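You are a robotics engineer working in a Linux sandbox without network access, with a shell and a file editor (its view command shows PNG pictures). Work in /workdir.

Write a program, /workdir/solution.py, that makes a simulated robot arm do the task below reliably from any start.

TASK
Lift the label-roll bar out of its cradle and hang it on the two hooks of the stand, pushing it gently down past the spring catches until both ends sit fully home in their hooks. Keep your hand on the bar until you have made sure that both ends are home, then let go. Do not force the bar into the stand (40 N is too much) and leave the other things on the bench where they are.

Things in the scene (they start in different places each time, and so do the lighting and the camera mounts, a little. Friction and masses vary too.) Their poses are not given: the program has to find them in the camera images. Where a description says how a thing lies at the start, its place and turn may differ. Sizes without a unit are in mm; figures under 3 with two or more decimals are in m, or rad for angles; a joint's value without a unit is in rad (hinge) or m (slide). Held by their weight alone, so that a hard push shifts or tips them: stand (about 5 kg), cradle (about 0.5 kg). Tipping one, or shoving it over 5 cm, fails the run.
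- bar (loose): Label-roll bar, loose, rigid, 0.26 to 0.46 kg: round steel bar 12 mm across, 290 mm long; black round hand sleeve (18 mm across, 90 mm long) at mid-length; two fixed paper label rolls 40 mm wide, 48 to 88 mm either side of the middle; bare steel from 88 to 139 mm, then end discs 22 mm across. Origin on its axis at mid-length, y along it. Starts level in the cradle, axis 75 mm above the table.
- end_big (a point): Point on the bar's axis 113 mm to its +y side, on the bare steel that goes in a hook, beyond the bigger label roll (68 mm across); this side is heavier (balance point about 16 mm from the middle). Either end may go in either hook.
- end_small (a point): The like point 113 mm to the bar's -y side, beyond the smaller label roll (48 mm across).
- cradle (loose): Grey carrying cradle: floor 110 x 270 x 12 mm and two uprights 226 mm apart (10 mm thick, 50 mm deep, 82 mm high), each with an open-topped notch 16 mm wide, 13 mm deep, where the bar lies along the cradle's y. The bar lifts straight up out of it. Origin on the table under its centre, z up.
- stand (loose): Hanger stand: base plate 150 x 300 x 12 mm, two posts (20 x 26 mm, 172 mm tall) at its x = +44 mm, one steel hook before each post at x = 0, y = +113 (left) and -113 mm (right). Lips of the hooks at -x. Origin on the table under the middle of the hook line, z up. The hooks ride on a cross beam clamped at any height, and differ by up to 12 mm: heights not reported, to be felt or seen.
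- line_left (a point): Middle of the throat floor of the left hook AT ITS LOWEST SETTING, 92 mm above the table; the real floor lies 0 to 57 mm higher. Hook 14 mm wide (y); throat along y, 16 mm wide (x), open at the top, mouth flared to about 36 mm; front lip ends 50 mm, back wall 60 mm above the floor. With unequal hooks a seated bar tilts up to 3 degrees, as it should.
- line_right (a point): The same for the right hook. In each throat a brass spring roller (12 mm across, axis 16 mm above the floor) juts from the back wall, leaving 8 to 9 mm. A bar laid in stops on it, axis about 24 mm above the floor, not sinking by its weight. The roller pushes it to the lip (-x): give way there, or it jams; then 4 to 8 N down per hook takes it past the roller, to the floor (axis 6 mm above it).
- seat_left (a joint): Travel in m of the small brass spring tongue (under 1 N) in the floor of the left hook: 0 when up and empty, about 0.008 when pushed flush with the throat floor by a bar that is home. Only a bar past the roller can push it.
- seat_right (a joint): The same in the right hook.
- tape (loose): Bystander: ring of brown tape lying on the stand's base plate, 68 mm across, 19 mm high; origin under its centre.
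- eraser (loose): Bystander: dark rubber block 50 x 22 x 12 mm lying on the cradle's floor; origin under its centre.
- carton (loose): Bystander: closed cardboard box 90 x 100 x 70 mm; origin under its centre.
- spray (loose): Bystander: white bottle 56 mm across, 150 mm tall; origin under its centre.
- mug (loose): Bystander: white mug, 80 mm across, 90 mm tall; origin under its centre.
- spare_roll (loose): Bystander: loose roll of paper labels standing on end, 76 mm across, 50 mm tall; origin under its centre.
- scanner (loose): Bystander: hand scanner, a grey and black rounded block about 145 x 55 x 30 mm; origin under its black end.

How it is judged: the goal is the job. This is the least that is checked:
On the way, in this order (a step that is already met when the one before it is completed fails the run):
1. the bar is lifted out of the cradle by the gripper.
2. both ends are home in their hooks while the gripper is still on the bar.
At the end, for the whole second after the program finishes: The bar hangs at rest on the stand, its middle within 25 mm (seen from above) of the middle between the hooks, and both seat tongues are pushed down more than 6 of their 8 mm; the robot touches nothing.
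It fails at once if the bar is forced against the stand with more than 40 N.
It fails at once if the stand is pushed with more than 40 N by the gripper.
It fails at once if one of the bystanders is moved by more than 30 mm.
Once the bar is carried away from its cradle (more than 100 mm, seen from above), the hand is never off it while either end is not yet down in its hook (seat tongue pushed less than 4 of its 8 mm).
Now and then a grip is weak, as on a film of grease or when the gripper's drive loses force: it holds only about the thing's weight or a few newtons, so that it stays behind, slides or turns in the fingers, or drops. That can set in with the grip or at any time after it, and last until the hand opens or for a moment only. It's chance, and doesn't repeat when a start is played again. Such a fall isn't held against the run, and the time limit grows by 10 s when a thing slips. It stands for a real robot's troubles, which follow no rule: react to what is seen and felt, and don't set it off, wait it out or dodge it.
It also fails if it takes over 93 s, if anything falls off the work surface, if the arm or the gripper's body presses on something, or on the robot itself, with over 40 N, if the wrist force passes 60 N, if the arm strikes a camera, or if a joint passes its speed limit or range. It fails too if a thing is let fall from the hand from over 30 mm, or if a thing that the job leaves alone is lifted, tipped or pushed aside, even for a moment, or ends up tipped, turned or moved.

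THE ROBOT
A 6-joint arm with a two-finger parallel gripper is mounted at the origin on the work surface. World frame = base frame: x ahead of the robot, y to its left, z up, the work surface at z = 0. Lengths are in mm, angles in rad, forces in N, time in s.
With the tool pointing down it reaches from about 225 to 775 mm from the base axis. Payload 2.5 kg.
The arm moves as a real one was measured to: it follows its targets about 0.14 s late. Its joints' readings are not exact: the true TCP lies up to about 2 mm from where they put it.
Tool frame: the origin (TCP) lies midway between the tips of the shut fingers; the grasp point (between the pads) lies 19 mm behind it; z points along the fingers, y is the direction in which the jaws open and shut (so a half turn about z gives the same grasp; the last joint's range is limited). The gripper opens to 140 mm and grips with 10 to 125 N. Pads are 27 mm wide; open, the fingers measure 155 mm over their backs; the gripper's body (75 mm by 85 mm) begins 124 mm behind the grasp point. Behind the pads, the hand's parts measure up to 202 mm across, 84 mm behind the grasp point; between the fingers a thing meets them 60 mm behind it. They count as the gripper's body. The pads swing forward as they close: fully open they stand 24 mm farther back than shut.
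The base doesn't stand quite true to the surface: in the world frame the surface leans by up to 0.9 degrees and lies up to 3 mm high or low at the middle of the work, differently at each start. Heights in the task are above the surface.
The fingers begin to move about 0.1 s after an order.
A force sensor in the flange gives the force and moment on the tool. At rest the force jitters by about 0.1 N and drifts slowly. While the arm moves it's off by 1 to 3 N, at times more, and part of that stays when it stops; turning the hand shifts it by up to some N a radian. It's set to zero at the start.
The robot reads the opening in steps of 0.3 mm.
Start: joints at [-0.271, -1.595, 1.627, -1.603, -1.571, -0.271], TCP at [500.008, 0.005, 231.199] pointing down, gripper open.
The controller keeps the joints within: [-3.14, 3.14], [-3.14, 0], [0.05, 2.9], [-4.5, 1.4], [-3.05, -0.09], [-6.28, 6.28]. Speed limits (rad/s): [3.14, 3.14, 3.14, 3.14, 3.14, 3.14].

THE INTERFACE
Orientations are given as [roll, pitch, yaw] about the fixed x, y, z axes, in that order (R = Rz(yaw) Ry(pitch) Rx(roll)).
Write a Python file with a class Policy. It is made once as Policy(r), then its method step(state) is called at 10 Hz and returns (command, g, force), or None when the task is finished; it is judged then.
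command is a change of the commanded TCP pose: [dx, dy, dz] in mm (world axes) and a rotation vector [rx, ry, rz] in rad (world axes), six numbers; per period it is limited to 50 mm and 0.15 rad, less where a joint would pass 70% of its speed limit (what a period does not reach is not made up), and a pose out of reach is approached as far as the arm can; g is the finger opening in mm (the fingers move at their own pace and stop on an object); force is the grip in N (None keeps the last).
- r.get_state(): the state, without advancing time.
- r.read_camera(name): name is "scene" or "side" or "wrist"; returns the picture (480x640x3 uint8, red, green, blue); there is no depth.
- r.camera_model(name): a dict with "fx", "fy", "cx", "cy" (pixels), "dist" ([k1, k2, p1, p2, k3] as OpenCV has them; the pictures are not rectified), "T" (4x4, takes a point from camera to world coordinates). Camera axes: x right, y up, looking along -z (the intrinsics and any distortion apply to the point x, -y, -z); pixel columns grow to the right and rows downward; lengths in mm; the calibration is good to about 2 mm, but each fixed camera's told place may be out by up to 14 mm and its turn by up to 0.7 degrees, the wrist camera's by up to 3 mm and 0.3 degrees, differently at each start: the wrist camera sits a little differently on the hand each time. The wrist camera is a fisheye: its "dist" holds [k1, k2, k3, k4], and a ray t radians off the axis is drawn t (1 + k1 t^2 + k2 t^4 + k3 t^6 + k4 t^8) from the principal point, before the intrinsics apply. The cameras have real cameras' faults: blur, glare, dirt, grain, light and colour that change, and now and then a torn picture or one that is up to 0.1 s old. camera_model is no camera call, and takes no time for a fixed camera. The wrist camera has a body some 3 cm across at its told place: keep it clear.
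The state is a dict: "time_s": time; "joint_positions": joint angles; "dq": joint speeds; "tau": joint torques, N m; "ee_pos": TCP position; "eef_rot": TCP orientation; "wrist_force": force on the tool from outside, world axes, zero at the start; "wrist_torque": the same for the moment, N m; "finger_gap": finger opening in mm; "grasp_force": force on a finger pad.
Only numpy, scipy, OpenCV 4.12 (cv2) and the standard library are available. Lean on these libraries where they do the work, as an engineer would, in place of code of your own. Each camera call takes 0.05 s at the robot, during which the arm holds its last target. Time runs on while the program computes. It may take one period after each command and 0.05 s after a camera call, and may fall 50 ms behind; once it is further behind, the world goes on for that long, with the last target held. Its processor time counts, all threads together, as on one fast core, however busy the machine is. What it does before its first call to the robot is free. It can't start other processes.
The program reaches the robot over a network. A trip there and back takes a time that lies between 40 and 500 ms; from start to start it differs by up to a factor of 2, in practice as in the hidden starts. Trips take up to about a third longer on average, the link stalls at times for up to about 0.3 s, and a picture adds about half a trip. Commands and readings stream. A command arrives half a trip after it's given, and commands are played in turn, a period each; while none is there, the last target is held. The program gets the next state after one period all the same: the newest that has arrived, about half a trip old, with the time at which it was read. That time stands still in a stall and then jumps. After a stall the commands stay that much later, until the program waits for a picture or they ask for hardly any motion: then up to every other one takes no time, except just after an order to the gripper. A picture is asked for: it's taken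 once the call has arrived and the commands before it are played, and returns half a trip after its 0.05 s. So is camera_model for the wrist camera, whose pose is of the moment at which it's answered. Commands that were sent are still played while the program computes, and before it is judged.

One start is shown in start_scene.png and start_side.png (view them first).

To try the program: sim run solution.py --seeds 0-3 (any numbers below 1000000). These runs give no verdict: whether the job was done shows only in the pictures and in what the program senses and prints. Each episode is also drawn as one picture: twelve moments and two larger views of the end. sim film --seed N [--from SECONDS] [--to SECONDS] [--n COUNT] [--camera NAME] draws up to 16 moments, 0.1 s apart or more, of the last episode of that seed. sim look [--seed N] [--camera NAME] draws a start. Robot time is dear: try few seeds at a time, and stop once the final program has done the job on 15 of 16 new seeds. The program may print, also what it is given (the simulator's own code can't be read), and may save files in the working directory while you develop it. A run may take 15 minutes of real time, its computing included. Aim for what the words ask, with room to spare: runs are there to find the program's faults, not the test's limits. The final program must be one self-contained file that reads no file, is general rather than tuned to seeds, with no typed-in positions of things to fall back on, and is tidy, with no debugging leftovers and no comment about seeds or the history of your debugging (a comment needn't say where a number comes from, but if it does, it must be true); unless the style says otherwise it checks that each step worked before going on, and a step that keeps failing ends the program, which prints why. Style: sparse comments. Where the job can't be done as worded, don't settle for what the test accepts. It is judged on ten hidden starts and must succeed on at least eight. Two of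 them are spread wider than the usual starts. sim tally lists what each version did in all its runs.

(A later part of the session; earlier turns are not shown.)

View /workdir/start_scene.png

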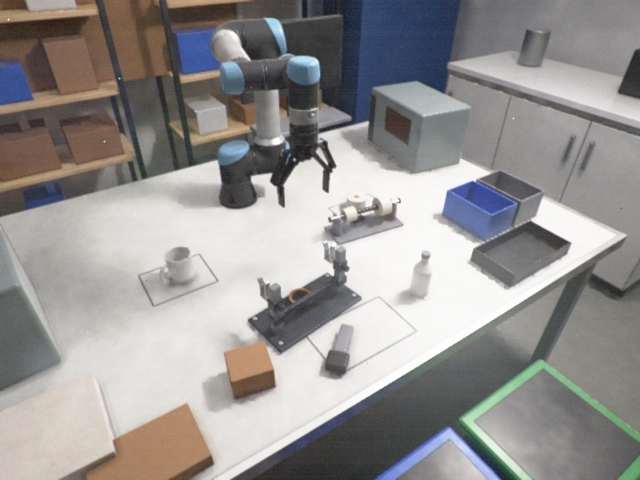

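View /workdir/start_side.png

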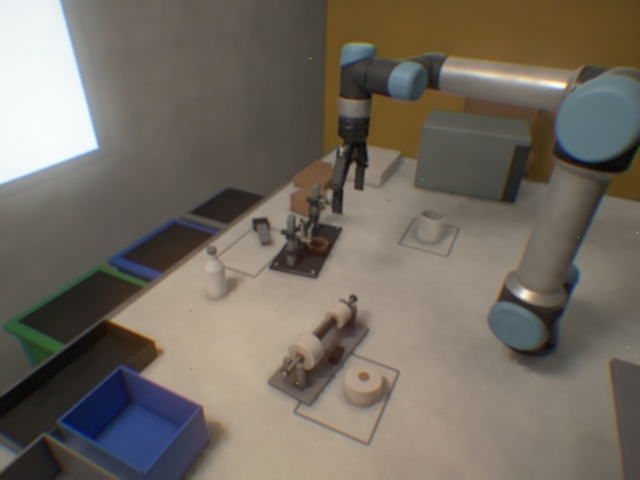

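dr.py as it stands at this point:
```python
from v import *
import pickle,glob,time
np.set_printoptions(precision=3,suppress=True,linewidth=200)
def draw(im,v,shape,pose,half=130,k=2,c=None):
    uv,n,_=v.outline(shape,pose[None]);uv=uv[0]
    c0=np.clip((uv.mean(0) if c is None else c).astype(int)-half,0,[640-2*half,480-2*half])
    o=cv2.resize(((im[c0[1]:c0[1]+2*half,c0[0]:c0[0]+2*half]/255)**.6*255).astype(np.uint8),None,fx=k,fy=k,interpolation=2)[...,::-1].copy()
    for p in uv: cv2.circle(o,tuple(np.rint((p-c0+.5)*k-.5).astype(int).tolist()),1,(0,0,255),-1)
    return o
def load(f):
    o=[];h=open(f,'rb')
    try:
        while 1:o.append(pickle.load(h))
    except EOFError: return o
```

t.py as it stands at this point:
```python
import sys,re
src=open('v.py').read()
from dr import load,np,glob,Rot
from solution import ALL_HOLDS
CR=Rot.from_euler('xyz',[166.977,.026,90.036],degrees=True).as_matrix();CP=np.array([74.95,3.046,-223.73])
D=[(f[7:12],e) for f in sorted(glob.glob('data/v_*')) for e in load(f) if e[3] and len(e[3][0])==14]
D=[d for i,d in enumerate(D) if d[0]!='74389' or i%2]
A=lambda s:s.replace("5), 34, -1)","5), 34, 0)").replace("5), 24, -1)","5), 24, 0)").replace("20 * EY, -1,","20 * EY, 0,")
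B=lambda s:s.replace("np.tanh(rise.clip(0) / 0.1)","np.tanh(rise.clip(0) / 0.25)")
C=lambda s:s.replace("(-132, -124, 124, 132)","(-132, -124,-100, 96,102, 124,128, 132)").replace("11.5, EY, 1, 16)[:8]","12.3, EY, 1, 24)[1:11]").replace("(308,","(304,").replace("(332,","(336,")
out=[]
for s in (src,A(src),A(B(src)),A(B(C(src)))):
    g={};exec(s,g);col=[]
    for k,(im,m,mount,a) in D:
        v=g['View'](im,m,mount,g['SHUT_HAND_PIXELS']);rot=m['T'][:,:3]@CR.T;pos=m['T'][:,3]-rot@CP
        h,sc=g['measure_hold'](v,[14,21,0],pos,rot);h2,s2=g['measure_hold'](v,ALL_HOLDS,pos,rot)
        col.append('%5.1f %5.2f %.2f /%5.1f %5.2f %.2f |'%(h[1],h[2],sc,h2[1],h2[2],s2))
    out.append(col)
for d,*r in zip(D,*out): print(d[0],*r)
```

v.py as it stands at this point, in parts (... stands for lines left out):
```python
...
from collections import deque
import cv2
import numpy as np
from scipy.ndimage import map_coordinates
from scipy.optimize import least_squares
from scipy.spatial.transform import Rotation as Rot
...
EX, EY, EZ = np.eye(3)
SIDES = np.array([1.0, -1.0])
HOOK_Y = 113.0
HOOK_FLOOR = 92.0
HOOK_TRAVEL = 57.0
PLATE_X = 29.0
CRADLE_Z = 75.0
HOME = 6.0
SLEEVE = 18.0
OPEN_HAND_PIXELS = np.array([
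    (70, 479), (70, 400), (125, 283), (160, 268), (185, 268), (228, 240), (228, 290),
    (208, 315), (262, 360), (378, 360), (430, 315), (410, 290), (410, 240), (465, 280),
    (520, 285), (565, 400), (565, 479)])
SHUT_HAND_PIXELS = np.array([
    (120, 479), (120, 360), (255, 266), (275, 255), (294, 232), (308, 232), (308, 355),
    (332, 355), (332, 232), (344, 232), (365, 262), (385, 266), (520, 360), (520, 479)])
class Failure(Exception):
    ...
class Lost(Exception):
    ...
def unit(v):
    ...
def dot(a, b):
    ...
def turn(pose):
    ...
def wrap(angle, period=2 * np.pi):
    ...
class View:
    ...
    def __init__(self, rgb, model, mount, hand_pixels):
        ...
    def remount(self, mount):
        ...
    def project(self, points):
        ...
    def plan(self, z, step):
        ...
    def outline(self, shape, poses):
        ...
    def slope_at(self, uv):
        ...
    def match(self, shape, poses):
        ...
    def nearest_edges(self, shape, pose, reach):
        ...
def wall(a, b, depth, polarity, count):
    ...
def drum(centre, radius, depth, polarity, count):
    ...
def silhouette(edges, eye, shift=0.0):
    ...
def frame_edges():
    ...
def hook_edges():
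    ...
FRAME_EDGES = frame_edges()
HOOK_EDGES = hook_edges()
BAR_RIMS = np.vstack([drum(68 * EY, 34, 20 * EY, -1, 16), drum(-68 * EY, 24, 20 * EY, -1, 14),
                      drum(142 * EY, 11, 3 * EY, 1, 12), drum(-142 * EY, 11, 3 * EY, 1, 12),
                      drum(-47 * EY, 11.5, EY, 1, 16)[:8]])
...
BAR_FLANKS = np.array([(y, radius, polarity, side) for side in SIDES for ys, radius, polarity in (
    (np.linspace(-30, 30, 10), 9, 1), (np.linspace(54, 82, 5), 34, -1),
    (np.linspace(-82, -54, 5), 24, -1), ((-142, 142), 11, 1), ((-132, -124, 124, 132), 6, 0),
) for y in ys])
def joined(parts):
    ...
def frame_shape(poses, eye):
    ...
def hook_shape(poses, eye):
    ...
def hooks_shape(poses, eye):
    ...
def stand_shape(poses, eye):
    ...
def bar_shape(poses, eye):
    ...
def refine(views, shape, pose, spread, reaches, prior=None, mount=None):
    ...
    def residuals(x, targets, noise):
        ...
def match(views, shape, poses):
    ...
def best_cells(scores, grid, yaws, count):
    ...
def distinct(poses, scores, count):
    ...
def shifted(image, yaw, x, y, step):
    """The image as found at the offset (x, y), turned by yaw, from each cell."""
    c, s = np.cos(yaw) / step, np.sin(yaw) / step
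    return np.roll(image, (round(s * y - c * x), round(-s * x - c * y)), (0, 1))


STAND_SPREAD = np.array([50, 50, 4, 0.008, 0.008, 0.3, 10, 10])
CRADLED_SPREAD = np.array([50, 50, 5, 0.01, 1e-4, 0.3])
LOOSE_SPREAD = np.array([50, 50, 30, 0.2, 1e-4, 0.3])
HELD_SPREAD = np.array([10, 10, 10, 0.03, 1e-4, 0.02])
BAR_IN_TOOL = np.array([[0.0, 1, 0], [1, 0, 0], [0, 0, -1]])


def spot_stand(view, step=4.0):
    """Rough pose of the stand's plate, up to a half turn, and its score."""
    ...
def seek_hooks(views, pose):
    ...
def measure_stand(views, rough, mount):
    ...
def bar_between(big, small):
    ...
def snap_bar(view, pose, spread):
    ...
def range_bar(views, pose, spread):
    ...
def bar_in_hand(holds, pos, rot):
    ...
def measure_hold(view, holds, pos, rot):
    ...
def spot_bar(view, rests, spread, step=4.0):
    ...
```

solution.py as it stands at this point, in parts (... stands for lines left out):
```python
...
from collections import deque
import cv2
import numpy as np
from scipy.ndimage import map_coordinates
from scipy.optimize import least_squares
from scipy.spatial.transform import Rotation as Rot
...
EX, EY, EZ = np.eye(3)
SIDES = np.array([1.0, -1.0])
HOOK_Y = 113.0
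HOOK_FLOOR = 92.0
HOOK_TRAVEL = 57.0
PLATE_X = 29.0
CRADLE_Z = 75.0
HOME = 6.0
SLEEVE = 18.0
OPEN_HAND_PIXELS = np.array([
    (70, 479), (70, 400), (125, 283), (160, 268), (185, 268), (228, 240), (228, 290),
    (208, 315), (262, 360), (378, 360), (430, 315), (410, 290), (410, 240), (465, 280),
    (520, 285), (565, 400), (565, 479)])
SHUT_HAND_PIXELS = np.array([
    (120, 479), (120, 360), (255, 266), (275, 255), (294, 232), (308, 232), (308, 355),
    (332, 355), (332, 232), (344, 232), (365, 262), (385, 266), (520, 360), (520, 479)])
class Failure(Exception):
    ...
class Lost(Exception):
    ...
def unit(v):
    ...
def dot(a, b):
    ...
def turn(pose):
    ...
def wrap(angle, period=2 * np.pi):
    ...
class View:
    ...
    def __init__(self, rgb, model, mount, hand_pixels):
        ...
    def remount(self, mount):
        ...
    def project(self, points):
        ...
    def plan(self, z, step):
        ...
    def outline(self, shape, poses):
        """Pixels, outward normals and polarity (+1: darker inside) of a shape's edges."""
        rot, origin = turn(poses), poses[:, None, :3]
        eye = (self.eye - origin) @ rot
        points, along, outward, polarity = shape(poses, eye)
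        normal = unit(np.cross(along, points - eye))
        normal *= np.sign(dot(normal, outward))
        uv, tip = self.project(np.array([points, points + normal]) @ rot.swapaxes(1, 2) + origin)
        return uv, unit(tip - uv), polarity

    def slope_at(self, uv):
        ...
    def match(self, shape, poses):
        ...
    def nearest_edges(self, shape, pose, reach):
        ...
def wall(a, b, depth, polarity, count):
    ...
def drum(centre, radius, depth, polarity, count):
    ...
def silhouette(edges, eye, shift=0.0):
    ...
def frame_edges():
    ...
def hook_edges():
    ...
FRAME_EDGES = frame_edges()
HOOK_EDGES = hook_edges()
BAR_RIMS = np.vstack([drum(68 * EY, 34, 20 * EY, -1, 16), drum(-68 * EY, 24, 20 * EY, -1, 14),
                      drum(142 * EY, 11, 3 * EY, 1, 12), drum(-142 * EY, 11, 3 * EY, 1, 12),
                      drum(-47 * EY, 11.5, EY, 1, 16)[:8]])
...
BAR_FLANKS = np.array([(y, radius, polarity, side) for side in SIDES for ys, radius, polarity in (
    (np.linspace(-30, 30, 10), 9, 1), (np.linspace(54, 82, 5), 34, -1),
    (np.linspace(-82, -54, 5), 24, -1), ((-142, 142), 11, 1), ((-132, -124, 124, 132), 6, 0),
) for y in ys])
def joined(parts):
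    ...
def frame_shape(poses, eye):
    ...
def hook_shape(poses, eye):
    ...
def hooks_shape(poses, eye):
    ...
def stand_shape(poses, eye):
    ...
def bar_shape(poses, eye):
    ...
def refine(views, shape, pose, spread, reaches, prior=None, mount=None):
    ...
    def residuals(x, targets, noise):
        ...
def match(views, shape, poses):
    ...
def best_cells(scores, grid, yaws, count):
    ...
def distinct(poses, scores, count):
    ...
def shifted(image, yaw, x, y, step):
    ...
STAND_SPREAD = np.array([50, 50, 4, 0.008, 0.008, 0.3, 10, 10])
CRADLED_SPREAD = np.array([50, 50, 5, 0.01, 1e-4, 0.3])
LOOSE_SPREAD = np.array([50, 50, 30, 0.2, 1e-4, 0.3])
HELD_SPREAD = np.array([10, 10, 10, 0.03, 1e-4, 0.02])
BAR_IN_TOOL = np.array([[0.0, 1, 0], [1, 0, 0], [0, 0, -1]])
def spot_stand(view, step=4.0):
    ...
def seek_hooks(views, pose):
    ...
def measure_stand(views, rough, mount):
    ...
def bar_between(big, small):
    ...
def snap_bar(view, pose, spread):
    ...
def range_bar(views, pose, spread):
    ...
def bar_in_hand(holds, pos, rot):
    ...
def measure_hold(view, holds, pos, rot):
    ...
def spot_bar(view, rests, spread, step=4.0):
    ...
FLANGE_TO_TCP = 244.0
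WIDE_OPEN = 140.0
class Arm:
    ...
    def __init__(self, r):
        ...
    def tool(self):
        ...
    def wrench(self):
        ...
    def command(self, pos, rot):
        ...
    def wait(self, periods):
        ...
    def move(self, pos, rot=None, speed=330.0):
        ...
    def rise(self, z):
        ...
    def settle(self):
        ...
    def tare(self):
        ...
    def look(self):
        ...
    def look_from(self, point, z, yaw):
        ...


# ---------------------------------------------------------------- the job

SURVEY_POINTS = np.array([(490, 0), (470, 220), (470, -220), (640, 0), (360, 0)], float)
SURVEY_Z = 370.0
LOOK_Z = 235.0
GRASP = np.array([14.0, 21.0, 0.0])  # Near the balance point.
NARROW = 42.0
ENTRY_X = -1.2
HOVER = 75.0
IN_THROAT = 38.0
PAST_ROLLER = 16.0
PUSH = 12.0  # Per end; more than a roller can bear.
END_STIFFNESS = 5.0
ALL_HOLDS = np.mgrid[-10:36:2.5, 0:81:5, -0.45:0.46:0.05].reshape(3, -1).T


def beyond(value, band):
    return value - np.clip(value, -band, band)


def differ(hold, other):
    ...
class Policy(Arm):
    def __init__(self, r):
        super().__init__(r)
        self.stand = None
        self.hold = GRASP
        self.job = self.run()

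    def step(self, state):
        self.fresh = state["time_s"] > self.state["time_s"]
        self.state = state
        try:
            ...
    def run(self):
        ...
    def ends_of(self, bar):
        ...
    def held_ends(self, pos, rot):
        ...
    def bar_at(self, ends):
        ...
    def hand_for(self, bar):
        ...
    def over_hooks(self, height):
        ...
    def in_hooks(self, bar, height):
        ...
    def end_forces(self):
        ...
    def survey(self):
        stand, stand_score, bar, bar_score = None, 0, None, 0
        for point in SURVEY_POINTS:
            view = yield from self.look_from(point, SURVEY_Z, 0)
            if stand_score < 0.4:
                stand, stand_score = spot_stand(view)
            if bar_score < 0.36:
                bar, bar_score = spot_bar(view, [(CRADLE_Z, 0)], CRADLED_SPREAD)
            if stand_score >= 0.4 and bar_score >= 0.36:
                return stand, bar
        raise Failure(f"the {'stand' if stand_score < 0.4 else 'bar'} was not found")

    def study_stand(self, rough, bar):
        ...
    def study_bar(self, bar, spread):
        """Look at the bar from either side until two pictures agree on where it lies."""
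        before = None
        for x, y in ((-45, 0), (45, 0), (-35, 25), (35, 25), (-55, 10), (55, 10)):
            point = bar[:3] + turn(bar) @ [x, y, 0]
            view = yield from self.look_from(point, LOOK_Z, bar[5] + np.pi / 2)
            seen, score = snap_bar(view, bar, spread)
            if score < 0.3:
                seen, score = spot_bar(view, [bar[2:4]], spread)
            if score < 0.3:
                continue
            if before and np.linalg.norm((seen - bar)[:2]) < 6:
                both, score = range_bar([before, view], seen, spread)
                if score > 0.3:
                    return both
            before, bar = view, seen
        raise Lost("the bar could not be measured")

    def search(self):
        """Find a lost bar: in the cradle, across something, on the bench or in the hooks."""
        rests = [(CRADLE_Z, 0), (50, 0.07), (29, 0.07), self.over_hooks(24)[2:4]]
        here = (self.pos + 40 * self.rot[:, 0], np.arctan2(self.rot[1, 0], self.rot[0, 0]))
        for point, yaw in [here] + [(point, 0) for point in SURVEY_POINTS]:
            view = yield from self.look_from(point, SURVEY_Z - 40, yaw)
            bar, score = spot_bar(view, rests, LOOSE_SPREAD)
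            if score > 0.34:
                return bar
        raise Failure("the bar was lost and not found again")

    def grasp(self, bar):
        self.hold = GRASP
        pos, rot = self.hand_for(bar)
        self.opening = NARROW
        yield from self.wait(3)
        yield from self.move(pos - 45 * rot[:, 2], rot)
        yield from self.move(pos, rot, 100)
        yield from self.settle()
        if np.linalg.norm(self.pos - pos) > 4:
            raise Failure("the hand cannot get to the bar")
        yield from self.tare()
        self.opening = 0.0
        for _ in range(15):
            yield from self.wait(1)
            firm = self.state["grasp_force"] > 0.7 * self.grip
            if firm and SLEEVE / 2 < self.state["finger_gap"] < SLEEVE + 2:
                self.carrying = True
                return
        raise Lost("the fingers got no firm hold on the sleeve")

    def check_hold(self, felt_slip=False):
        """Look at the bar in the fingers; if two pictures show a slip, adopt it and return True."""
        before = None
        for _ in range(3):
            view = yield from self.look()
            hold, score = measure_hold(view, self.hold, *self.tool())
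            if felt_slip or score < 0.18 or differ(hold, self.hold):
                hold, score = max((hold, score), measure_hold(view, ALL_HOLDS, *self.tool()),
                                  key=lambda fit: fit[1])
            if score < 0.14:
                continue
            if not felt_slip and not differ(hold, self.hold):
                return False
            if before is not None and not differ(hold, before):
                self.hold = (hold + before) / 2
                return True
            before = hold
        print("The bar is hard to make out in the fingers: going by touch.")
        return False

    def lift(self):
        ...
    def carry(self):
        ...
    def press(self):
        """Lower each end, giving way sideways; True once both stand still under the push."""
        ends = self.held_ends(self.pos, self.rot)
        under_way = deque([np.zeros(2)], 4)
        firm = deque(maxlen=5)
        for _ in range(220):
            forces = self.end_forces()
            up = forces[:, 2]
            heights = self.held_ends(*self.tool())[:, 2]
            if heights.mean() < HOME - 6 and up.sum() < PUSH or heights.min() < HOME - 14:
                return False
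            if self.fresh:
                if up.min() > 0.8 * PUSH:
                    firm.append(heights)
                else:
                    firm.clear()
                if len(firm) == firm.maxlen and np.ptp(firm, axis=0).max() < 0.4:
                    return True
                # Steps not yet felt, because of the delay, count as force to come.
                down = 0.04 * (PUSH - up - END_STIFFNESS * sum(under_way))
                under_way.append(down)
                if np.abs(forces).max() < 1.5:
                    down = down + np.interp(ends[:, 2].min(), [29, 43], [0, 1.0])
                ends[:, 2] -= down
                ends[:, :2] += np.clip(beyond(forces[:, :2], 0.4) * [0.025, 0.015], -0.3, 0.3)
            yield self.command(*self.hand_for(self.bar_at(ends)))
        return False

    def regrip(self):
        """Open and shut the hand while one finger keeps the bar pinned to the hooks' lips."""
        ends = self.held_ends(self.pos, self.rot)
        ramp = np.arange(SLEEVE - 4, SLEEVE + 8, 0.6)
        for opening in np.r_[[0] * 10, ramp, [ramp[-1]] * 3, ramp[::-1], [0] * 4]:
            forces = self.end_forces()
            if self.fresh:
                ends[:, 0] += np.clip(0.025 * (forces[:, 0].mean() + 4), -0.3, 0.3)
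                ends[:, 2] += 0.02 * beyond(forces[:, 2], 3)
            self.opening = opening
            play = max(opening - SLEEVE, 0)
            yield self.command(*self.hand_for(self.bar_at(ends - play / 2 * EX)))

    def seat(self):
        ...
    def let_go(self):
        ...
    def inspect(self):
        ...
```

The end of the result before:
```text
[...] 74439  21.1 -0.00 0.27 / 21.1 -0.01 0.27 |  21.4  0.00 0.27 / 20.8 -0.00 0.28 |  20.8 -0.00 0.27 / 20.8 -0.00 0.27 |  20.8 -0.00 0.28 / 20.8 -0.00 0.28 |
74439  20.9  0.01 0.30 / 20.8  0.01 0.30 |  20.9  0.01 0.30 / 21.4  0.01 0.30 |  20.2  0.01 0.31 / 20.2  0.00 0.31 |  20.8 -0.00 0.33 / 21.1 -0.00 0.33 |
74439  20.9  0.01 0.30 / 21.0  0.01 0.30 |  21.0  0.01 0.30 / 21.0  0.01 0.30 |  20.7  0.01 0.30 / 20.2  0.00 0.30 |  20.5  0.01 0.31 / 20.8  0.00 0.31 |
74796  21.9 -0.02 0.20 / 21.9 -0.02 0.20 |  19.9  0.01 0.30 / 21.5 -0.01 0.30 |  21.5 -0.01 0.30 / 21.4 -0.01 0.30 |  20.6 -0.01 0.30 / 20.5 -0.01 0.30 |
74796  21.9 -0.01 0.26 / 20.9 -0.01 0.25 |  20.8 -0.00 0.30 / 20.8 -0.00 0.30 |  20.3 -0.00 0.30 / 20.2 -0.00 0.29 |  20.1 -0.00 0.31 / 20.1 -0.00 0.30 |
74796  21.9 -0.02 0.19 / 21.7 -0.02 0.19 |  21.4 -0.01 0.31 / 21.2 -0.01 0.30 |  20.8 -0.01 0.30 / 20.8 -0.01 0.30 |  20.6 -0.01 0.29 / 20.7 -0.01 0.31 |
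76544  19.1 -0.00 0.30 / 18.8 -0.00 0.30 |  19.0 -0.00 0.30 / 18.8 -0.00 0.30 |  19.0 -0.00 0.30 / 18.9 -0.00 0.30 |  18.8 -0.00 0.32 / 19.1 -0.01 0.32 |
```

```bash
cd /workdir; cat > t.py <<'E'
src=open('v.py').read()
from dr import load,np,glob,Rot
D=[(f[7:12],load(f)[0],[(75,0)]) for f in sorted(glob.glob('data/v_*'))]
D+=[(f[7:12],(*load(f)[0][1][:2],np.zeros(6),0),[(75,0)]) for f in sorted(glob.glob('data/a_*'))]
R=[(75,0),(50,.07),(29,.07)]
D+=[('fall',load('data/v_74389.pkl')[i],R) for i in (7,8)]+[('none',load('data/v_76544.pkl')[i],R) for i in (7,8,9,10,11)]
A=lambda s:s.replace("5), 34, -1)","5), 34, 0)").replace("5), 24, -1)","5), 24, 0)").replace("20 * EY, -1,","20 * EY, 0,")
B=lambda s:s.replace("np.tanh(rise.clip(0) / 0.1)","np.tanh(rise.clip(0) / 0.25)")
out=[]
for s in (B(src),A(B(src))):
    g={};exec(s,g);col=[]
    for k,(im,m,mount,a),r in D:
        v=g['View'](im,m,mount,g['OPEN_HAND_PIXELS'])
        p,sc=g['spot_bar'](v,r,g['CRADLED_SPREAD' if len(r)==1 else 'LOOSE_SPREAD'])
        col.append('%5.0f %5.0f %3.0f %5.2f  %.2f |'%(*p[:3],p[5],sc))
    out.append(col)
for d,*r in zip(D,*out): print(d[0],*r)
E
OPENBLAS_NUM_THREADS=1 python3 t.py
```

```text
66926   621   214  77  0.12  0.48 |   621   214  77  0.12  0.55 |
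71430   657   144  72 -0.19  0.44 |   657   144  72 -0.19  0.56 |
73982   580   150  74  0.16  0.49 |   580   150  74  0.16  0.55 |
74013   426  -301  68  0.13  0.56 |   426  -301  69  0.13  0.57 |
74389   604  -203  70 -0.15  0.52 |   604  -203  70 -0.15  0.58 |
74439   548  -337  72 -0.07  0.53 |   548  -337  72 -0.07  0.56 |
74796   539  -229  71 -0.06  0.49 |   539  -229  72 -0.06  0.52 |
76544   597   196  74 -0.16  0.68 |   597   196  73 -0.16  0.68 |
77974   503  -162  73 -0.13  0.61 |   503  -163  73 -0.13  0.63 |
548_2   439  -225  69  0.09  0.60 |   439  -225  69  0.09  0.61 |
556_-   457   200  70 -0.14  0.47 |   457   200  69 -0.14  0.50 |
608_1   575  -216  66 -0.19  0.51 |   575  -216  66 -0.19  0.58 |
620_-   449   333  78 -0.04  0.37 |   449   332  79 -0.04  0.45 |
fall   568   -86  18 -0.73  0.35 |   568   -84  20 -0.73  0.46 |
fall   568   -83  25 -0.72  0.43 |   568   -83  26 -0.72  0.53 |
none   752  -176  51 -3.10  0.26 |   748  -174  69 -3.06  0.29 |
none   707  -147  22 -3.04  0.28 |   679  -127  93 -2.94  0.30 |
none   634   -63  38  0.21  0.33 |   622   -38  79  0.21  0.40 |
none   723  -124  78 -0.07  0.26 |   722  -123  80 -0.09  0.28 |
none   790  -125  49 -1.42  0.33 |   790  -126  48 -1.42  0.33 |
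```

```bash
cd /workdir; python3 - <<'E'
s=open('v.py').read()
s=s.replace("5), 34, -1)","5), 34, 0)").replace("5), 24, -1)","5), 24, 0)").replace("20 * EY, -1,","20 * EY, 0,").replace("np.tanh(rise.clip(0) / 0.1)","np.tanh(rise.clip(0) / 0.25)")
s=s.replace("polarity (+1: darker inside) of a shape's edges","polarity (1: darker inside, 0: either) of the edges")
open('v.py','w').write(s)
s=open('c.py').read()
s=s.replace("0.36","0.42").replace("score < 0.3:","score < 0.36:").replace("score > 0.3:","score > 0.36:").replace("score > 0.34","score > 0.38")
s=s.replace("NARROW = 42.0","NARROW = 34.0")
s=s.replace('''            if felt_slip or score < 0.18 or differ(hold, self.hold):
                hold, score = max((hold, score), measure_hold(view, ALL_HOLDS, *self.tool()),
                                  key=lambda fit: fit[1])
            if score < 0.14:''','''            if felt_slip or score < 0.25 or differ(hold, self.hold):
                other, other_score = measure_hold(view, ALL_HOLDS, *self.tool())
                if other_score > score + 0.04:
                    hold, score = other, other_score
            if score < 0.18:''')
s=s.replace('''        self.hold = GRASP
        pos, rot = self.hand_for(bar)
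        self.opening = NARROW
        yield from self.wait(3)
        yield from self.move(pos - 45 * rot[:, 2], rot)
        yield from self.move(pos, rot, 100)
''','''        self.hold = GRASP if bar[2] > 42 else BENCH_GRASP
        pos, rot = self.hand_for(bar)
        self.opening = NARROW
        yield from self.move(np.r_[pos[:2], self.pos[2]], rot)
        yield from self.move(pos + 35 * EZ)
        yield from self.move(pos, speed=80)
''')
s=s.replace("balance point.\n","balance point.\nBENCH_GRASP = np.array([14.0, 14.0, 0.0])  # Keeps the fingertips above the base plates.\n")
a=s.index("        for opening in np.r_");b=s.index("    def seat")
s=s[:a]+'''        openings = np.r_[[0] * 10, ramp, [ramp[-1]] * 3, ramp[::-1], [0] * 4]
        # The arm answers about a period later than the fingers, so it leads them by one.
        for opening, coming in zip(openings, openings[1:]):
            forces = self.end_forces()
            if self.fresh:
                ends[:, 0] += np.clip(0.025 * (forces[:, 0].mean() - PIN), -0.3, 0.3)
                ends[:, 2] += 0.02 * beyond(forces[:, 2], 3)
            self.opening = opening
            play = max(coming - SLEEVE + 1, 0)
            yield self.command(*self.hand_for(self.bar_at(ends - play / 2 * EX)))

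'''+s[b:]
s=s.replace("END_STIFFNESS = 5.0","PIN = 3.5\nEND_STIFFNESS = 5.0").replace("[29, 43], [0, 1.0]","[28, 40], [0, 1.2]").replace("down = 0.04 *","down = 0.045 *")
open('c.py','w').write(s)
E
cat v.py c.py > solution.py; cat solution.py dbg.py f_press.py > dev.py; sim run dev.py --seeds 13; awk '{print}' $(ls -t data/l_*|head -1) | awk '$(NF-2)!=18.3 && f{n++; if(n<58)print} $(NF-2)==18.3{f=1}'; cat solution.py dbg.py > dev.py; sim run dev.py --seeds 14-21 | grep -v snap_bar
```

```text
seed 13: ran (64.9 s, 2.26 s of it while the program computed)
  peaks (forces smoothed over 0.04 s; joint_speed as a share of its limit): {'wrist_N': 20.24, 'joint_speed': 0.5}
  printed:
    key 75633
    1.5 spot_stand [ 402.008 -171.699   -1.468   -0.008   -0.002   -0.182] 0.74
    1.5 spot_bar [500.685 249.306  75.52    0.001  -0.     -0.205] 0.45
    9.2 measure_stand [ 403.542 -170.739    0.23     0.007    0.006   -0.175  122.116  118.868] 0.65 [-1.997 -0.771 -0.12  -0.002  0.001 -0.009]
    12.7 snap_bar [498.041 250.861  76.186   0.004  -0.     -0.197] 0.62
    14.4 snap_bar [497.686 250.565  76.038   0.005  -0.     -0.196] 0.58
    14.4 range_bar [497.851 250.617  76.427   0.008  -0.     -0.197] 0.57
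    19.3 measure_hold [15.313 19.581 -0.004] 0.32
    23.3 measure_hold [15.323 18.774  0.002] 0.33
    inject
    41.0 press False [  -2.4  113.     1.1   -2.3 -112.9   -1.3]
    41.2 measure_hold [14.482 26.613 -0.013] 0.13
    41.2 measure_hold [14.813 43.235  0.001] 0.33
    42.1 measure_hold [14.512 26.027 -0.013] 0.13
    42.1 measure_hold [14.818 43.237  0.001] 0.33
    The bar slid in the fingers while it was pressed: gripping anew.
    58.0 press True [  -2.1  111.3    5.9   -2.8 -114.6    1.4]
    58.3 measure_hold [14.452 43.045 -0.001] 0.32
    61.7 snap_bar [ 401.936 -171.745  127.389    0.019   -0.      -0.175] 0.51 [  -2.2  112.7    6.3   -2.1 -113.3    7. ]
    63.1 snap_bar [ 401.649 -171.853  125.824    0.021   -0.      -0.175] 0.50 [  -2.5  112.5    5.    -2.3 -113.5    5.2]
    63.1 range_bar [ 401.861 -171.827  126.655    0.02    -0.      -0.175] 0.49 [  -2.2  112.6    5.8   -2.1 -113.4    6.1]
    Done: the bar hangs with both ends home.
seed 13 drawn, picture: /workdir/pics/film_15_13.png
1 run
42.73 cmd  22.6  19.9  -2.6  -2.5 is  22.6  19.9  -2.5  -2.4 F  -0.1  -0.1   0.1   0.1   1.5   1.6 g   0.0  18.3   0.2
42.83 cmd  22.6  19.9  -2.7  -2.6 is  22.6  19.9  -2.5  -2.4 F  -0.2  -0.1   0.0   0.0   1.7   1.5 g   0.0  18.3   0.2
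42.94 cmd  22.6  19.9  -2.8  -2.6 is  22.7  20.0  -2.6  -2.6 F  -0.2  -1.9   0.2   0.2   3.5   2.5 g   0.0  15.4 106.9
43.05 cmd  22.7  19.9  -2.9  -2.8 is  22.7  20.0  -2.7  -2.6 F   0.2  -1.6   0.2   0.2   2.9   2.2 g   0.0  15.4 106.9
43.15 cmd  22.7  19.9  -3.0  -2.9 is  22.7  20.0  -2.7  -2.6 F   0.8  -1.3   0.2   0.2   2.7   1.9 g   0.0  15.4 106.9
43.23 cmd  22.7  19.9  -3.1  -3.0 is  22.7  20.0  -2.7  -2.6 F   1.3  -0.8   0.2   0.2   2.4   2.0 g   0.0  15.4 106.9
43.33 cmd  22.7  19.9  -3.2  -3.0 is  22.8  20.1  -2.7  -2.6 F   2.0  -0.4   0.1   0.1   2.1   1.5 g   0.0  15.4 106.9
43.45 cmd  22.7  19.9  -3.2  -3.1 is  22.8  20.1  -2.8  -2.7 F   2.6   0.2   0.2   0.2   1.3   1.4 g   0.0  15.4 106.9
43.55 cmd  22.7  19.9  -3.3  -3.2 is  22.8  20.1  -2.8  -2.7 F   3.1   0.3   0.1   0.1   1.1   1.1 g   0.0  15.4 106.9
43.62 cmd  22.7  19.9  -3.3  -3.2 is  22.8  20.1  -2.8  -2.7 F   3.6   0.7   0.1   0.1   1.0   1.1 g   0.0  15.4 106.9
43.74 cmd  22.7  19.9  -3.4  -3.2 is  22.8  20.1  -2.8  -2.7 F   4.1   1.1   0.1   0.1   0.5   0.9 g  14.0  15.4 106.9
43.85 cmd  22.7  19.9  -3.4  -3.3 is  22.8  20.1  -2.8  -2.7 F   4.3   1.3   0.1   0.1   0.6   0.8 g  14.6  15.4 106.9
43.95 cmd  22.7  19.9  -3.4  -3.3 is  22.8  20.1  -2.9  -2.8 F   4.5   1.4  -0.0  -0.0   0.4   0.6 g  15.2  15.4 106.9
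44.04 cmd  22.7  19.9  -3.4  -3.3 is  22.8  20.1  -2.9  -2.8 F   4.6   1.7   0.1   0.1   0.1   0.5 g  15.8  15.4  99.3
44.15 cmd  22.7  19.9  -3.4  -3.3 is  22.8  20.1  -2.9  -2.8 F   4.8   1.9  -0.1  -0.1   0.2   0.3 g  16.4  16.0  78.8
44.25 cmd  22.7  19.9  -3.7  -3.6 is  22.8  20.1  -2.9  -2.8 F   4.8   2.2  -0.1  -0.1  -0.1   0.1 g  17.0  16.4  58.8
44.35 cmd  22.7  19.9  -4.0  -3.9 is  22.8  20.1  -2.9  -2.8 F   4.7   2.3  -0.2  -0.2  -0.4   0.1 g  17.6  16.7  40.1
44.45 cmd  22.7  19.9  -4.3  -4.2 is  22.8  20.1  -2.9  -2.8 F   5.6   3.3  -0.3  -0.3  -0.9  -0.5 g  18.2  17.3  23.3
44.55 cmd  22.7  19.9  -4.6  -4.5 is  22.9  20.1  -3.0  -2.9 F   6.4   4.3  -0.3  -0.3  -1.1  -1.0 g  18.8  17.7   8.8
44.62 cmd  22.7  19.9  -4.9  -4.7 is  22.9  20.1  -3.3  -3.2 F   4.2   3.0  -0.2  -0.2   1.1   0.4 g  19.4  18.0   3.6
44.73 cmd  22.7  19.9  -5.2  -5.0 is  23.0  20.3  -3.6  -3.4 F   3.6   2.5  -0.1  -0.1   1.1   0.6 g  20.0  18.6   3.2
44.85 cmd  22.7  19.9  -5.5  -5.3 is  22.9  20.3  -4.0  -3.8 F   4.2   2.8   0.1   0.1   1.0   0.9 g  20.6  19.3   3.7
44.94 cmd  22.7  19.9  -5.8  -5.6 is  22.9  20.3  -4.3  -4.1 F   3.7   2.6  -0.0  -0.0   0.9   0.7 g  21.2  19.9   3.4
45.05 cmd  22.7  19.9  -6.1  -6.0 is  22.9  20.2  -4.6  -4.4 F   4.2   3.0  -0.1  -0.1   1.1   0.6 g  21.8  20.6   3.6
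45.15 cmd  22.7  19.9  -6.4  -6.3 is  22.9  20.2  -4.9  -4.7 F   4.2   2.8  -0.1  -0.1   1.2   0.8 g  22.4  21.3   3.6
45.25 cmd  22.7  19.9  -6.7  -6.6 is  22.9  20.3  -5.2  -5.0 F   4.4   3.1  -0.1  -0.1   1.2   0.6 g  23.0  21.9   3.6
45.35 cmd  22.7  19.9  -7.0  -6.8 is  22.9  20.3  -5.5  -5.3 F   4.4   3.1  -0.1  -0.1   1.0   0.7 g  23.6  22.6   3.6
45.42 cmd  22.7  19.9  -7.3  -7.1 is  23.0  20.3  -5.7  -5.5 F   3.5   2.5   0.0   0.0   1.1   0.9 g  24.2  22.9   3.0
45.53 cmd  22.7  19.9  -7.6  -7.5 is  23.0  20.3  -6.0  -5.9 F   4.0   2.9  -0.3  -0.3   1.7   0.3 g  24.8  23.5   3.1
45.61 cmd  22.7  19.9  -7.6  -7.5 is  23.0  20.3  -6.2  -6.0 F   5.2   3.7  -0.2  -0.2   1.2   0.4 g  25.4  23.5   4.3
45.74 cmd  22.7  19.9  -7.6  -7.4 is  22.9  20.3  -6.7  -6.5 F   4.2   2.9  -0.3  -0.3   1.5   0.2 g  25.4  24.9   3.4
45.82 cmd  22.7  19.9  -7.6  -7.4 is  23.0  20.3  -6.8  -6.6 F   3.6   2.6  -0.3  -0.3   2.0   0.5 g  25.4  25.2   2.9
45.95 cmd  22.7  19.9  -7.6  -7.4 is  22.9  20.2  -7.0  -6.8 F   4.0   2.9  -0.2  -0.2   1.3   0.6 g  25.4  25.5   3.3
46.04 cmd  22.7  19.9  -7.3  -7.1 is  22.9  20.2  -7.0  -6.8 F   4.1   3.1  -0.2  -0.2   1.3   0.5 g  25.4  25.5   3.3
46.14 cmd  22.7  19.9  -7.0  -6.8 is  22.9  20.2  -7.0  -6.8 F   4.0   3.0  -0.1  -0.1   1.1   0.6 g  24.8  25.5   3.3
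46.23 cmd  22.7  19.9  -6.7  -6.5 is  22.9  20.2  -6.9  -6.8 F   3.8   2.8  -0.0  -0.0   1.3   0.7 g  24.2  25.5   2.9
46.35 cmd  22.7  19.9  -6.4  -6.2 is  22.9  20.2  -6.7  -6.5 F   3.7   2.7  -0.1  -0.1   1.8   0.5 g  23.6  24.9   2.8
46.44 cmd  22.7  19.9  -6.1  -6.0 is  22.9  20.2  -6.4  -6.3 F   3.9   2.8   0.2   0.2   1.3   0.8 g  23.0  24.5   3.0
46.55 cmd  22.7  19.9  -5.8  -5.7 is  22.9  20.2  -6.1  -5.9 F   3.5   2.5   0.1   0.1   1.5   0.8 g  22.4  23.9   2.9
46.65 cmd  22.7  19.9  -5.5  -5.4 is  22.9  20.2  -5.8  -5.6 F   3.5   2.6   0.2   0.2   1.3   1.1 g  21.8  23.2   2.9
46.75 cmd  22.7  19.9  -5.2  -5.1 is  22.9  20.2  -5.5  -5.3 F   3.7   2.8   0.0   0.0   1.8   0.6 g  21.2  22.6   2.9
46.85 cmd  22.7  19.9  -4.9  -4.8 is  22.9  20.2  -5.2  -5.0 F   3.8   2.7   0.1   0.1   1.7   0.7 g  20.6  21.9   2.9
46.94 cmd  22.7  19.9  -4.6  -4.5 is  22.9  20.2  -4.9  -4.8 F   3.8   2.8   0.1   0.1   1.7   0.6 g  20.0  21.3   3.1
47.04 cmd  22.7  19.9  -4.3  -4.2 is  22.9  20.2  -4.6  -4.5 F   3.8   2.9  -0.1  -0.1   2.0   0.3 g  19.4  20.9   3.1
47.15 cmd  22.7  19.9  -4.0  -3.9 is  22.9  20.2  -4.3  -4.2 F   3.7   2.7   0.0   0.0   2.0   0.5 g  18.8  20.3   2.9
47.24 cmd  22.7  19.9  -3.7  -3.6 is  22.9  20.2  -4.1  -3.9 F   3.7   2.6  -0.0  -0.0   1.9   0.4 g  18.2  19.6   3.1
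47.33 cmd  22.7  19.9  -3.5  -3.3 is  22.9  20.2  -3.8  -3.6 F   4.0   2.8   0.3   0.3   1.5   0.9 g  17.6  19.0   3.4
47.45 cmd  22.7  19.9  -3.5  -3.3 is  22.9  20.2  -3.4  -3.3 F   3.6   2.5   0.2   0.2   1.9   0.9 g  17.0  18.3   3.0
47.53 cmd  22.7  19.9  -3.5  -3.3 is  22.9  20.2  -3.2  -3.0 F   3.8   2.5   0.1   0.1   1.6   0.6 g  16.4  18.0   4.2
47.65 cmd  22.7  19.9  -3.5  -3.3 is  22.9  20.2  -3.1  -2.9 F   2.4   1.0   0.3   0.3   2.7   1.3 g  15.8  17.7  13.1
47.75 cmd  22.7  19.9  -3.5  -3.4 is  22.9  20.2  -3.1  -2.9 F   2.2   0.9   0.2   0.2   3.3   1.2 g  15.2  17.3  22.0
47.84 cmd  22.7  19.9  -3.6  -3.4 is  22.9  20.2  -3.1  -2.9 F   2.4   0.8   0.3   0.3   3.3   1.4 g  14.6  17.0  31.0
47.95 cmd  22.7  19.9  -3.6  -3.5 is  22.9  20.2  -3.1  -2.9 F   2.4   0.8   0.2   0.2   3.2   1.2 g  14.0  16.7  40.5
48.05 cmd  22.7  19.9  -3.7  -3.5 is  22.9  20.2  -3.1  -3.0 F   2.8   0.9   0.1   0.1   3.3   1.3 g   0.0  16.4  50.2
48.12 cmd  22.7  19.9  -3.7  -3.6 is  22.9  20.2  -3.1  -3.0 F   2.8   0.8   0.2   0.2   3.3   1.6 g   0.0  16.4  57.0
48.25 cmd  22.7  19.9  -3.7  -3.6 is  23.0  20.3  -3.1  -3.0 F   3.3   0.9   0.1   0.1   3.0   1.6 g   0.0  15.4 106.9
48.33 cmd  22.3  19.5  -3.7  -3.6 is  23.0  20.3  -3.1  -3.0 F   3.5   1.1   0.1   0.1   2.8   1.6 g   0.0  15.4 106.9
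seed 14: ran (46.73 s, 1.77 s of it while the program computed)
  peaks (forces smoothed over 0.04 s; joint_speed as a share of its limit): {'wrist_N': 19.14, 'joint_speed': 0.43}
  printed:
    key 74407
    1.5 spot_stand [ 465.924 -317.999   -3.884    0.004   -0.003    0.164] 0.76
    1.5 spot_bar [633.989 200.073  72.421   0.003   0.      0.081] 0.64
    9.8 measure_stand [ 469.899 -318.287    0.014    0.      -0.009    0.167  102.729  109.547] 0.69 [-0.557 -1.339 -0.305  0.001  0.001 -0.005]
    15.2 range_bar [632.502 199.509  73.598   0.003   0.      0.084] 0.69
    20.1 measure_hold [14.972 17.666 -0.012] 0.31
    24.3 measure_hold [14.94  16.439 -0.004] 0.32
    39.9 press True [  -2.   112.3   11.3   -2.6 -113.7    9.3]
    40.2 measure_hold [14.735 17.52  -0.019] 0.25
    44.9 range_bar [ 467.335 -319.486  112.622   -0.037    0.       0.169] 0.48 [  -1.9  112.2    5.7   -1.4 -113.7    7.3]
    Done: the bar hangs with both ends home.
seed 15: ran (49.43 s, 1.82 s of it while the program computed)
  peaks (forces smoothed over 0.04 s; joint_speed as a share of its limit): {'wrist_N': 18.82, 'joint_speed': 0.38}
  printed:
    key 66792
    1.6 spot_stand [623.156 220.75   -0.745   0.01    0.002   0.029] 0.77
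    1.6 spot_bar [ 613.806 -222.015   65.021    0.014   -0.      -0.071] 0.58
    10.6 measure_stand [622.815 216.777  -0.571   0.016  -0.003   0.042 122.595 111.999] 0.65 [ 1.685  0.259 -0.086  0.004  0.005 -0.009]
    16.1 range_bar [ 616.561 -224.266   70.166    0.019   -0.      -0.059] 0.62
    21.3 measure_hold [14.858 17.311 -0.001] 0.32
    25.4 measure_hold [14.813 16.925  0.001] 0.33
    41.9 press True [  -0.9  112.8    8.8   -2.5 -112.9    8.1]
    42.2 measure_hold [14.636 17.418 -0.003] 0.32
    47.5 range_bar [620.483 214.701 123.462   0.058  -0.      0.043] 0.48 [  -2.2  112.9    6.3   -1.9 -112.9    7.2]
    Done: the bar hangs with both ends home.
seed 16: ran (53.03 s, 1.71 s of it while the program computed)
  peaks (forces smoothed over 0.04 s; joint_speed as a share of its limit): {'wrist_N': 20.02, 'joint_speed': 0.44}
  printed:
    key 75180
    1.6 spot_stand [ 491.537 -297.961    1.543   -0.001   -0.      -0.02 ] 0.77
    1.6 spot_bar [592.044 286.43   73.801   0.008  -0.      0.136] 0.62
    10.5 measure_stand [ 497.848 -297.224    3.283   -0.001   -0.003   -0.016  103.815  102.182] 0.63 [ 0.648 -1.709  0.447  0.003 -0.001 -0.007]
    16.9 range_bar [590.982 285.052  75.195   0.007  -0.      0.141] 0.62
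    22.2 measure_hold [15.346 18.204 -0.005] 0.28
    26.9 measure_hold [15.197 18.017 -0.004] 0.29
    45.1 press True [  -1.9  112.6    7.5   -2.5 -113.4    5.2]
    45.4 measure_hold [15.007 19.443 -0.013] 0.33
    51.0 range_bar [ 495.496 -297.268  112.504    0.001   -0.      -0.014] 0.41 [  -2.2  112.8    5.6   -1.9 -113.2    6.8]
    Done: the bar hangs with both ends home.
seed 17: ran (49.43 s, 1.63 s of it while the program computed)
  peaks (forces smoothed over 0.04 s; joint_speed as a share of its limit): {'wrist_N': 19.59, 'joint_speed': 0.39}
  printed:
    key 72519
    1.6 spot_stand [639.954 164.219   1.879   0.009  -0.002  -0.098] 0.71
    1.6 spot_bar [ 507.507 -180.436   70.677    0.004   -0.       0.034] 0.68
    10.4 measure_stand [635.738 165.102   2.383   0.016  -0.001  -0.086 118.624 127.624] 0.66 [-0.215  0.83   0.803 -0.     0.002 -0.01 ]
    15.6 range_bar [ 508.342 -179.603   73.853    0.015   -0.       0.045] 0.60
    21.0 measure_hold [14.711 20.006  0.001] 0.32
    24.8 measure_hold [14.868 18.756  0.003] 0.28
    41.5 press True [  -1.1  113.     6.    -2.  -112.8    6.1]
    41.7 measure_hold [14.884 17.95   0.006] 0.27
    47.4 range_bar [633.713 163.329 132.031  -0.029  -0.     -0.087] 0.46 [  -1.7  113.     6.    -1.8 -112.7    7.1]
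    Done: the bar hangs with both ends home.
seed 18: ran (46.92 s, 1.57 s of it while the program computed)
  peaks (forces smoothed over 0.04 s; joint_speed as a share of its limit): {'wrist_N': 18.58, 'joint_speed': 0.46}
  printed:
    key 72382
    1.5 spot_stand [ 577.434 -241.768   -1.962    0.008   -0.006   -0.037] 0.65
    1.5 spot_bar [472.314 198.61   75.183   0.011   0.      0.021] 0.50
    9.3 measure_stand [ 582.414 -240.087    0.768    0.008   -0.018   -0.032   95.865   97.636] 0.62 [-0.809 -1.906 -0.244  0.001  0.002 -0.008]
    14.3 range_bar [472.75  197.759  76.776   0.011   0.      0.03 ] 0.55
    19.3 measure_hold [15.493 19.86  -0.012] 0.31
    23.0 measure_hold [15.362 18.896 -0.003] 0.33
    40.1 press True [  -2.5  112.8    7.5   -2.9 -113.2    5.6]
    40.4 measure_hold [15.333 18.523 -0.007] 0.29
    45.1 range_bar [ 578.427 -240.992  103.977   -0.004   -0.      -0.032] 0.50 [  -2.2  112.8    6.    -2.1 -113.1    7.1]
    Done: the bar hangs with both ends home.
seed 19: ran (46.69 s, 1.84 s of it while the program computed)
  peaks (forces smoothed over 0.04 s; joint_speed as a share of its limit): {'wrist_N': 19.62, 'joint_speed': 0.5}
  printed:
    key 73714
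    1.6 spot_stand [ 509.756 -269.588   -6.622    0.004   -0.001   -0.658] 0.70
    1.6 spot_bar [569.528 245.044  75.571   0.017   0.      0.006] 0.59
    9.3 measure_stand [ 512.692 -270.914   -3.42     0.015   -0.001   -0.644  136.21   136.07 ] 0.62 [ 0.704 -1.689 -1.268 -0.004  0.004 -0.012]
    14.7 range_bar [566.035 243.362  76.267   0.018   0.      0.017] 0.60
    19.6 measure_hold [15.05  20.446 -0.019] 0.32
    23.8 measure_hold [14.961 19.478 -0.012] 0.31
    40.0 press True [  -1.2  113.     6.9   -2.2 -113.     5. ]
    40.3 measure_hold [14.967 19.147 -0.01 ] 0.31
    44.9 range_bar [ 509.548 -271.434  138.948    0.011   -0.      -0.644] 0.51 [  -2.   112.9    5.7   -2.  -113.1    6.8]
    Done: the bar hangs with both ends home.
seed 20: ran (50.13 s, 1.66 s of it while the program computed)
  peaks (forces smoothed over 0.04 s; joint_speed as a share of its limit): {'wrist_N': 20.25, 'joint_speed': 0.49}
  printed:
    key 75983
    1.7 spot_stand [ 469.947 -219.317   -1.211    0.001   -0.003   -0.343] 0.76
    1.7 spot_bar [452.349 113.022  73.642  -0.002   0.      0.19 ] 0.73
    10.4 measure_stand [ 474.632 -220.415    0.914    0.001   -0.013   -0.337  112.722  103.286] 0.61 [-0.255  0.349  0.315  0.005  0.002 -0.006]
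    15.3 range_bar [453.212 111.934  74.318   0.003   0.      0.195] 0.63
    20.8 measure_hold [14.997 19.016 -0.01 ] 0.32
    24.3 measure_hold [14.899 19.53  -0.011] 0.32
    42.2 press True [  -1.9  112.7    7.9   -2.5 -113.     6.4]
    42.6 measure_hold [14.684 19.737 -0.01 ] 0.33
    48.1 range_bar [ 471.16  -219.423  115.321    0.04     0.      -0.335] 0.50 [  -2.3  112.8    6.1   -1.9 -113.     6.8]
    Done: the bar hangs with both ends home.
seed 21: ran (47.08 s, 1.88 s of it while the program computed)
  peaks (forces smoothed over 0.04 s; joint_speed as a share of its limit): {'wrist_N': 19.12, 'joint_speed': 0.41}
  printed:
    key 74355
    1.6 spot_stand [460.205 305.872  -1.892  -0.008  -0.002  -0.389] 0.75
    1.6 spot_bar [568.85  -77.165  74.968  -0.012   0.     -0.16 ] 0.71
    10.3 measure_stand [456.111 305.074   0.576  -0.008   0.014  -0.377 112.154 108.731] 0.66 [-0.065  0.595  0.286  0.    -0.002 -0.008]
    15.3 range_bar [568.352 -75.674  77.215  -0.004  -0.     -0.152] 0.68
    20.5 measure_hold [14.95  20.126 -0.004] 0.32
    24.1 measure_hold [15.177 18.372  0.002] 0.32
    39.8 press True [  -0.6  113.4    6.    -1.7 -112.6    7.4]
    40.1 measure_hold [15.061 19.908 -0.005] 0.30
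    45.2 range_bar [456.097 305.886 116.531  -0.001   0.     -0.378] 0.56 [  -1.8  112.9    4.6   -2.1 -113.1    6.4]
    Done: the bar hangs with both ends home.
seed 14 drawn, picture: /workdir/pics/film_23_14.png
seed 15 drawn, picture: /workdir/pics/film_23_15.png
seed 16 drawn, picture: /workdir/pics/film_23_16.png
seed 17 drawn, picture: /workdir/pics/film_23_17.png
seed 18 drawn, picture: /workdir/pics/film_23_18.png
seed 19 drawn, picture: /workdir/pics/film_23_19.png
seed 20 drawn, picture: /workdir/pics/film_23_20.png
seed 21 drawn, picture: /workdir/pics/film_23_21.png
8 run
```

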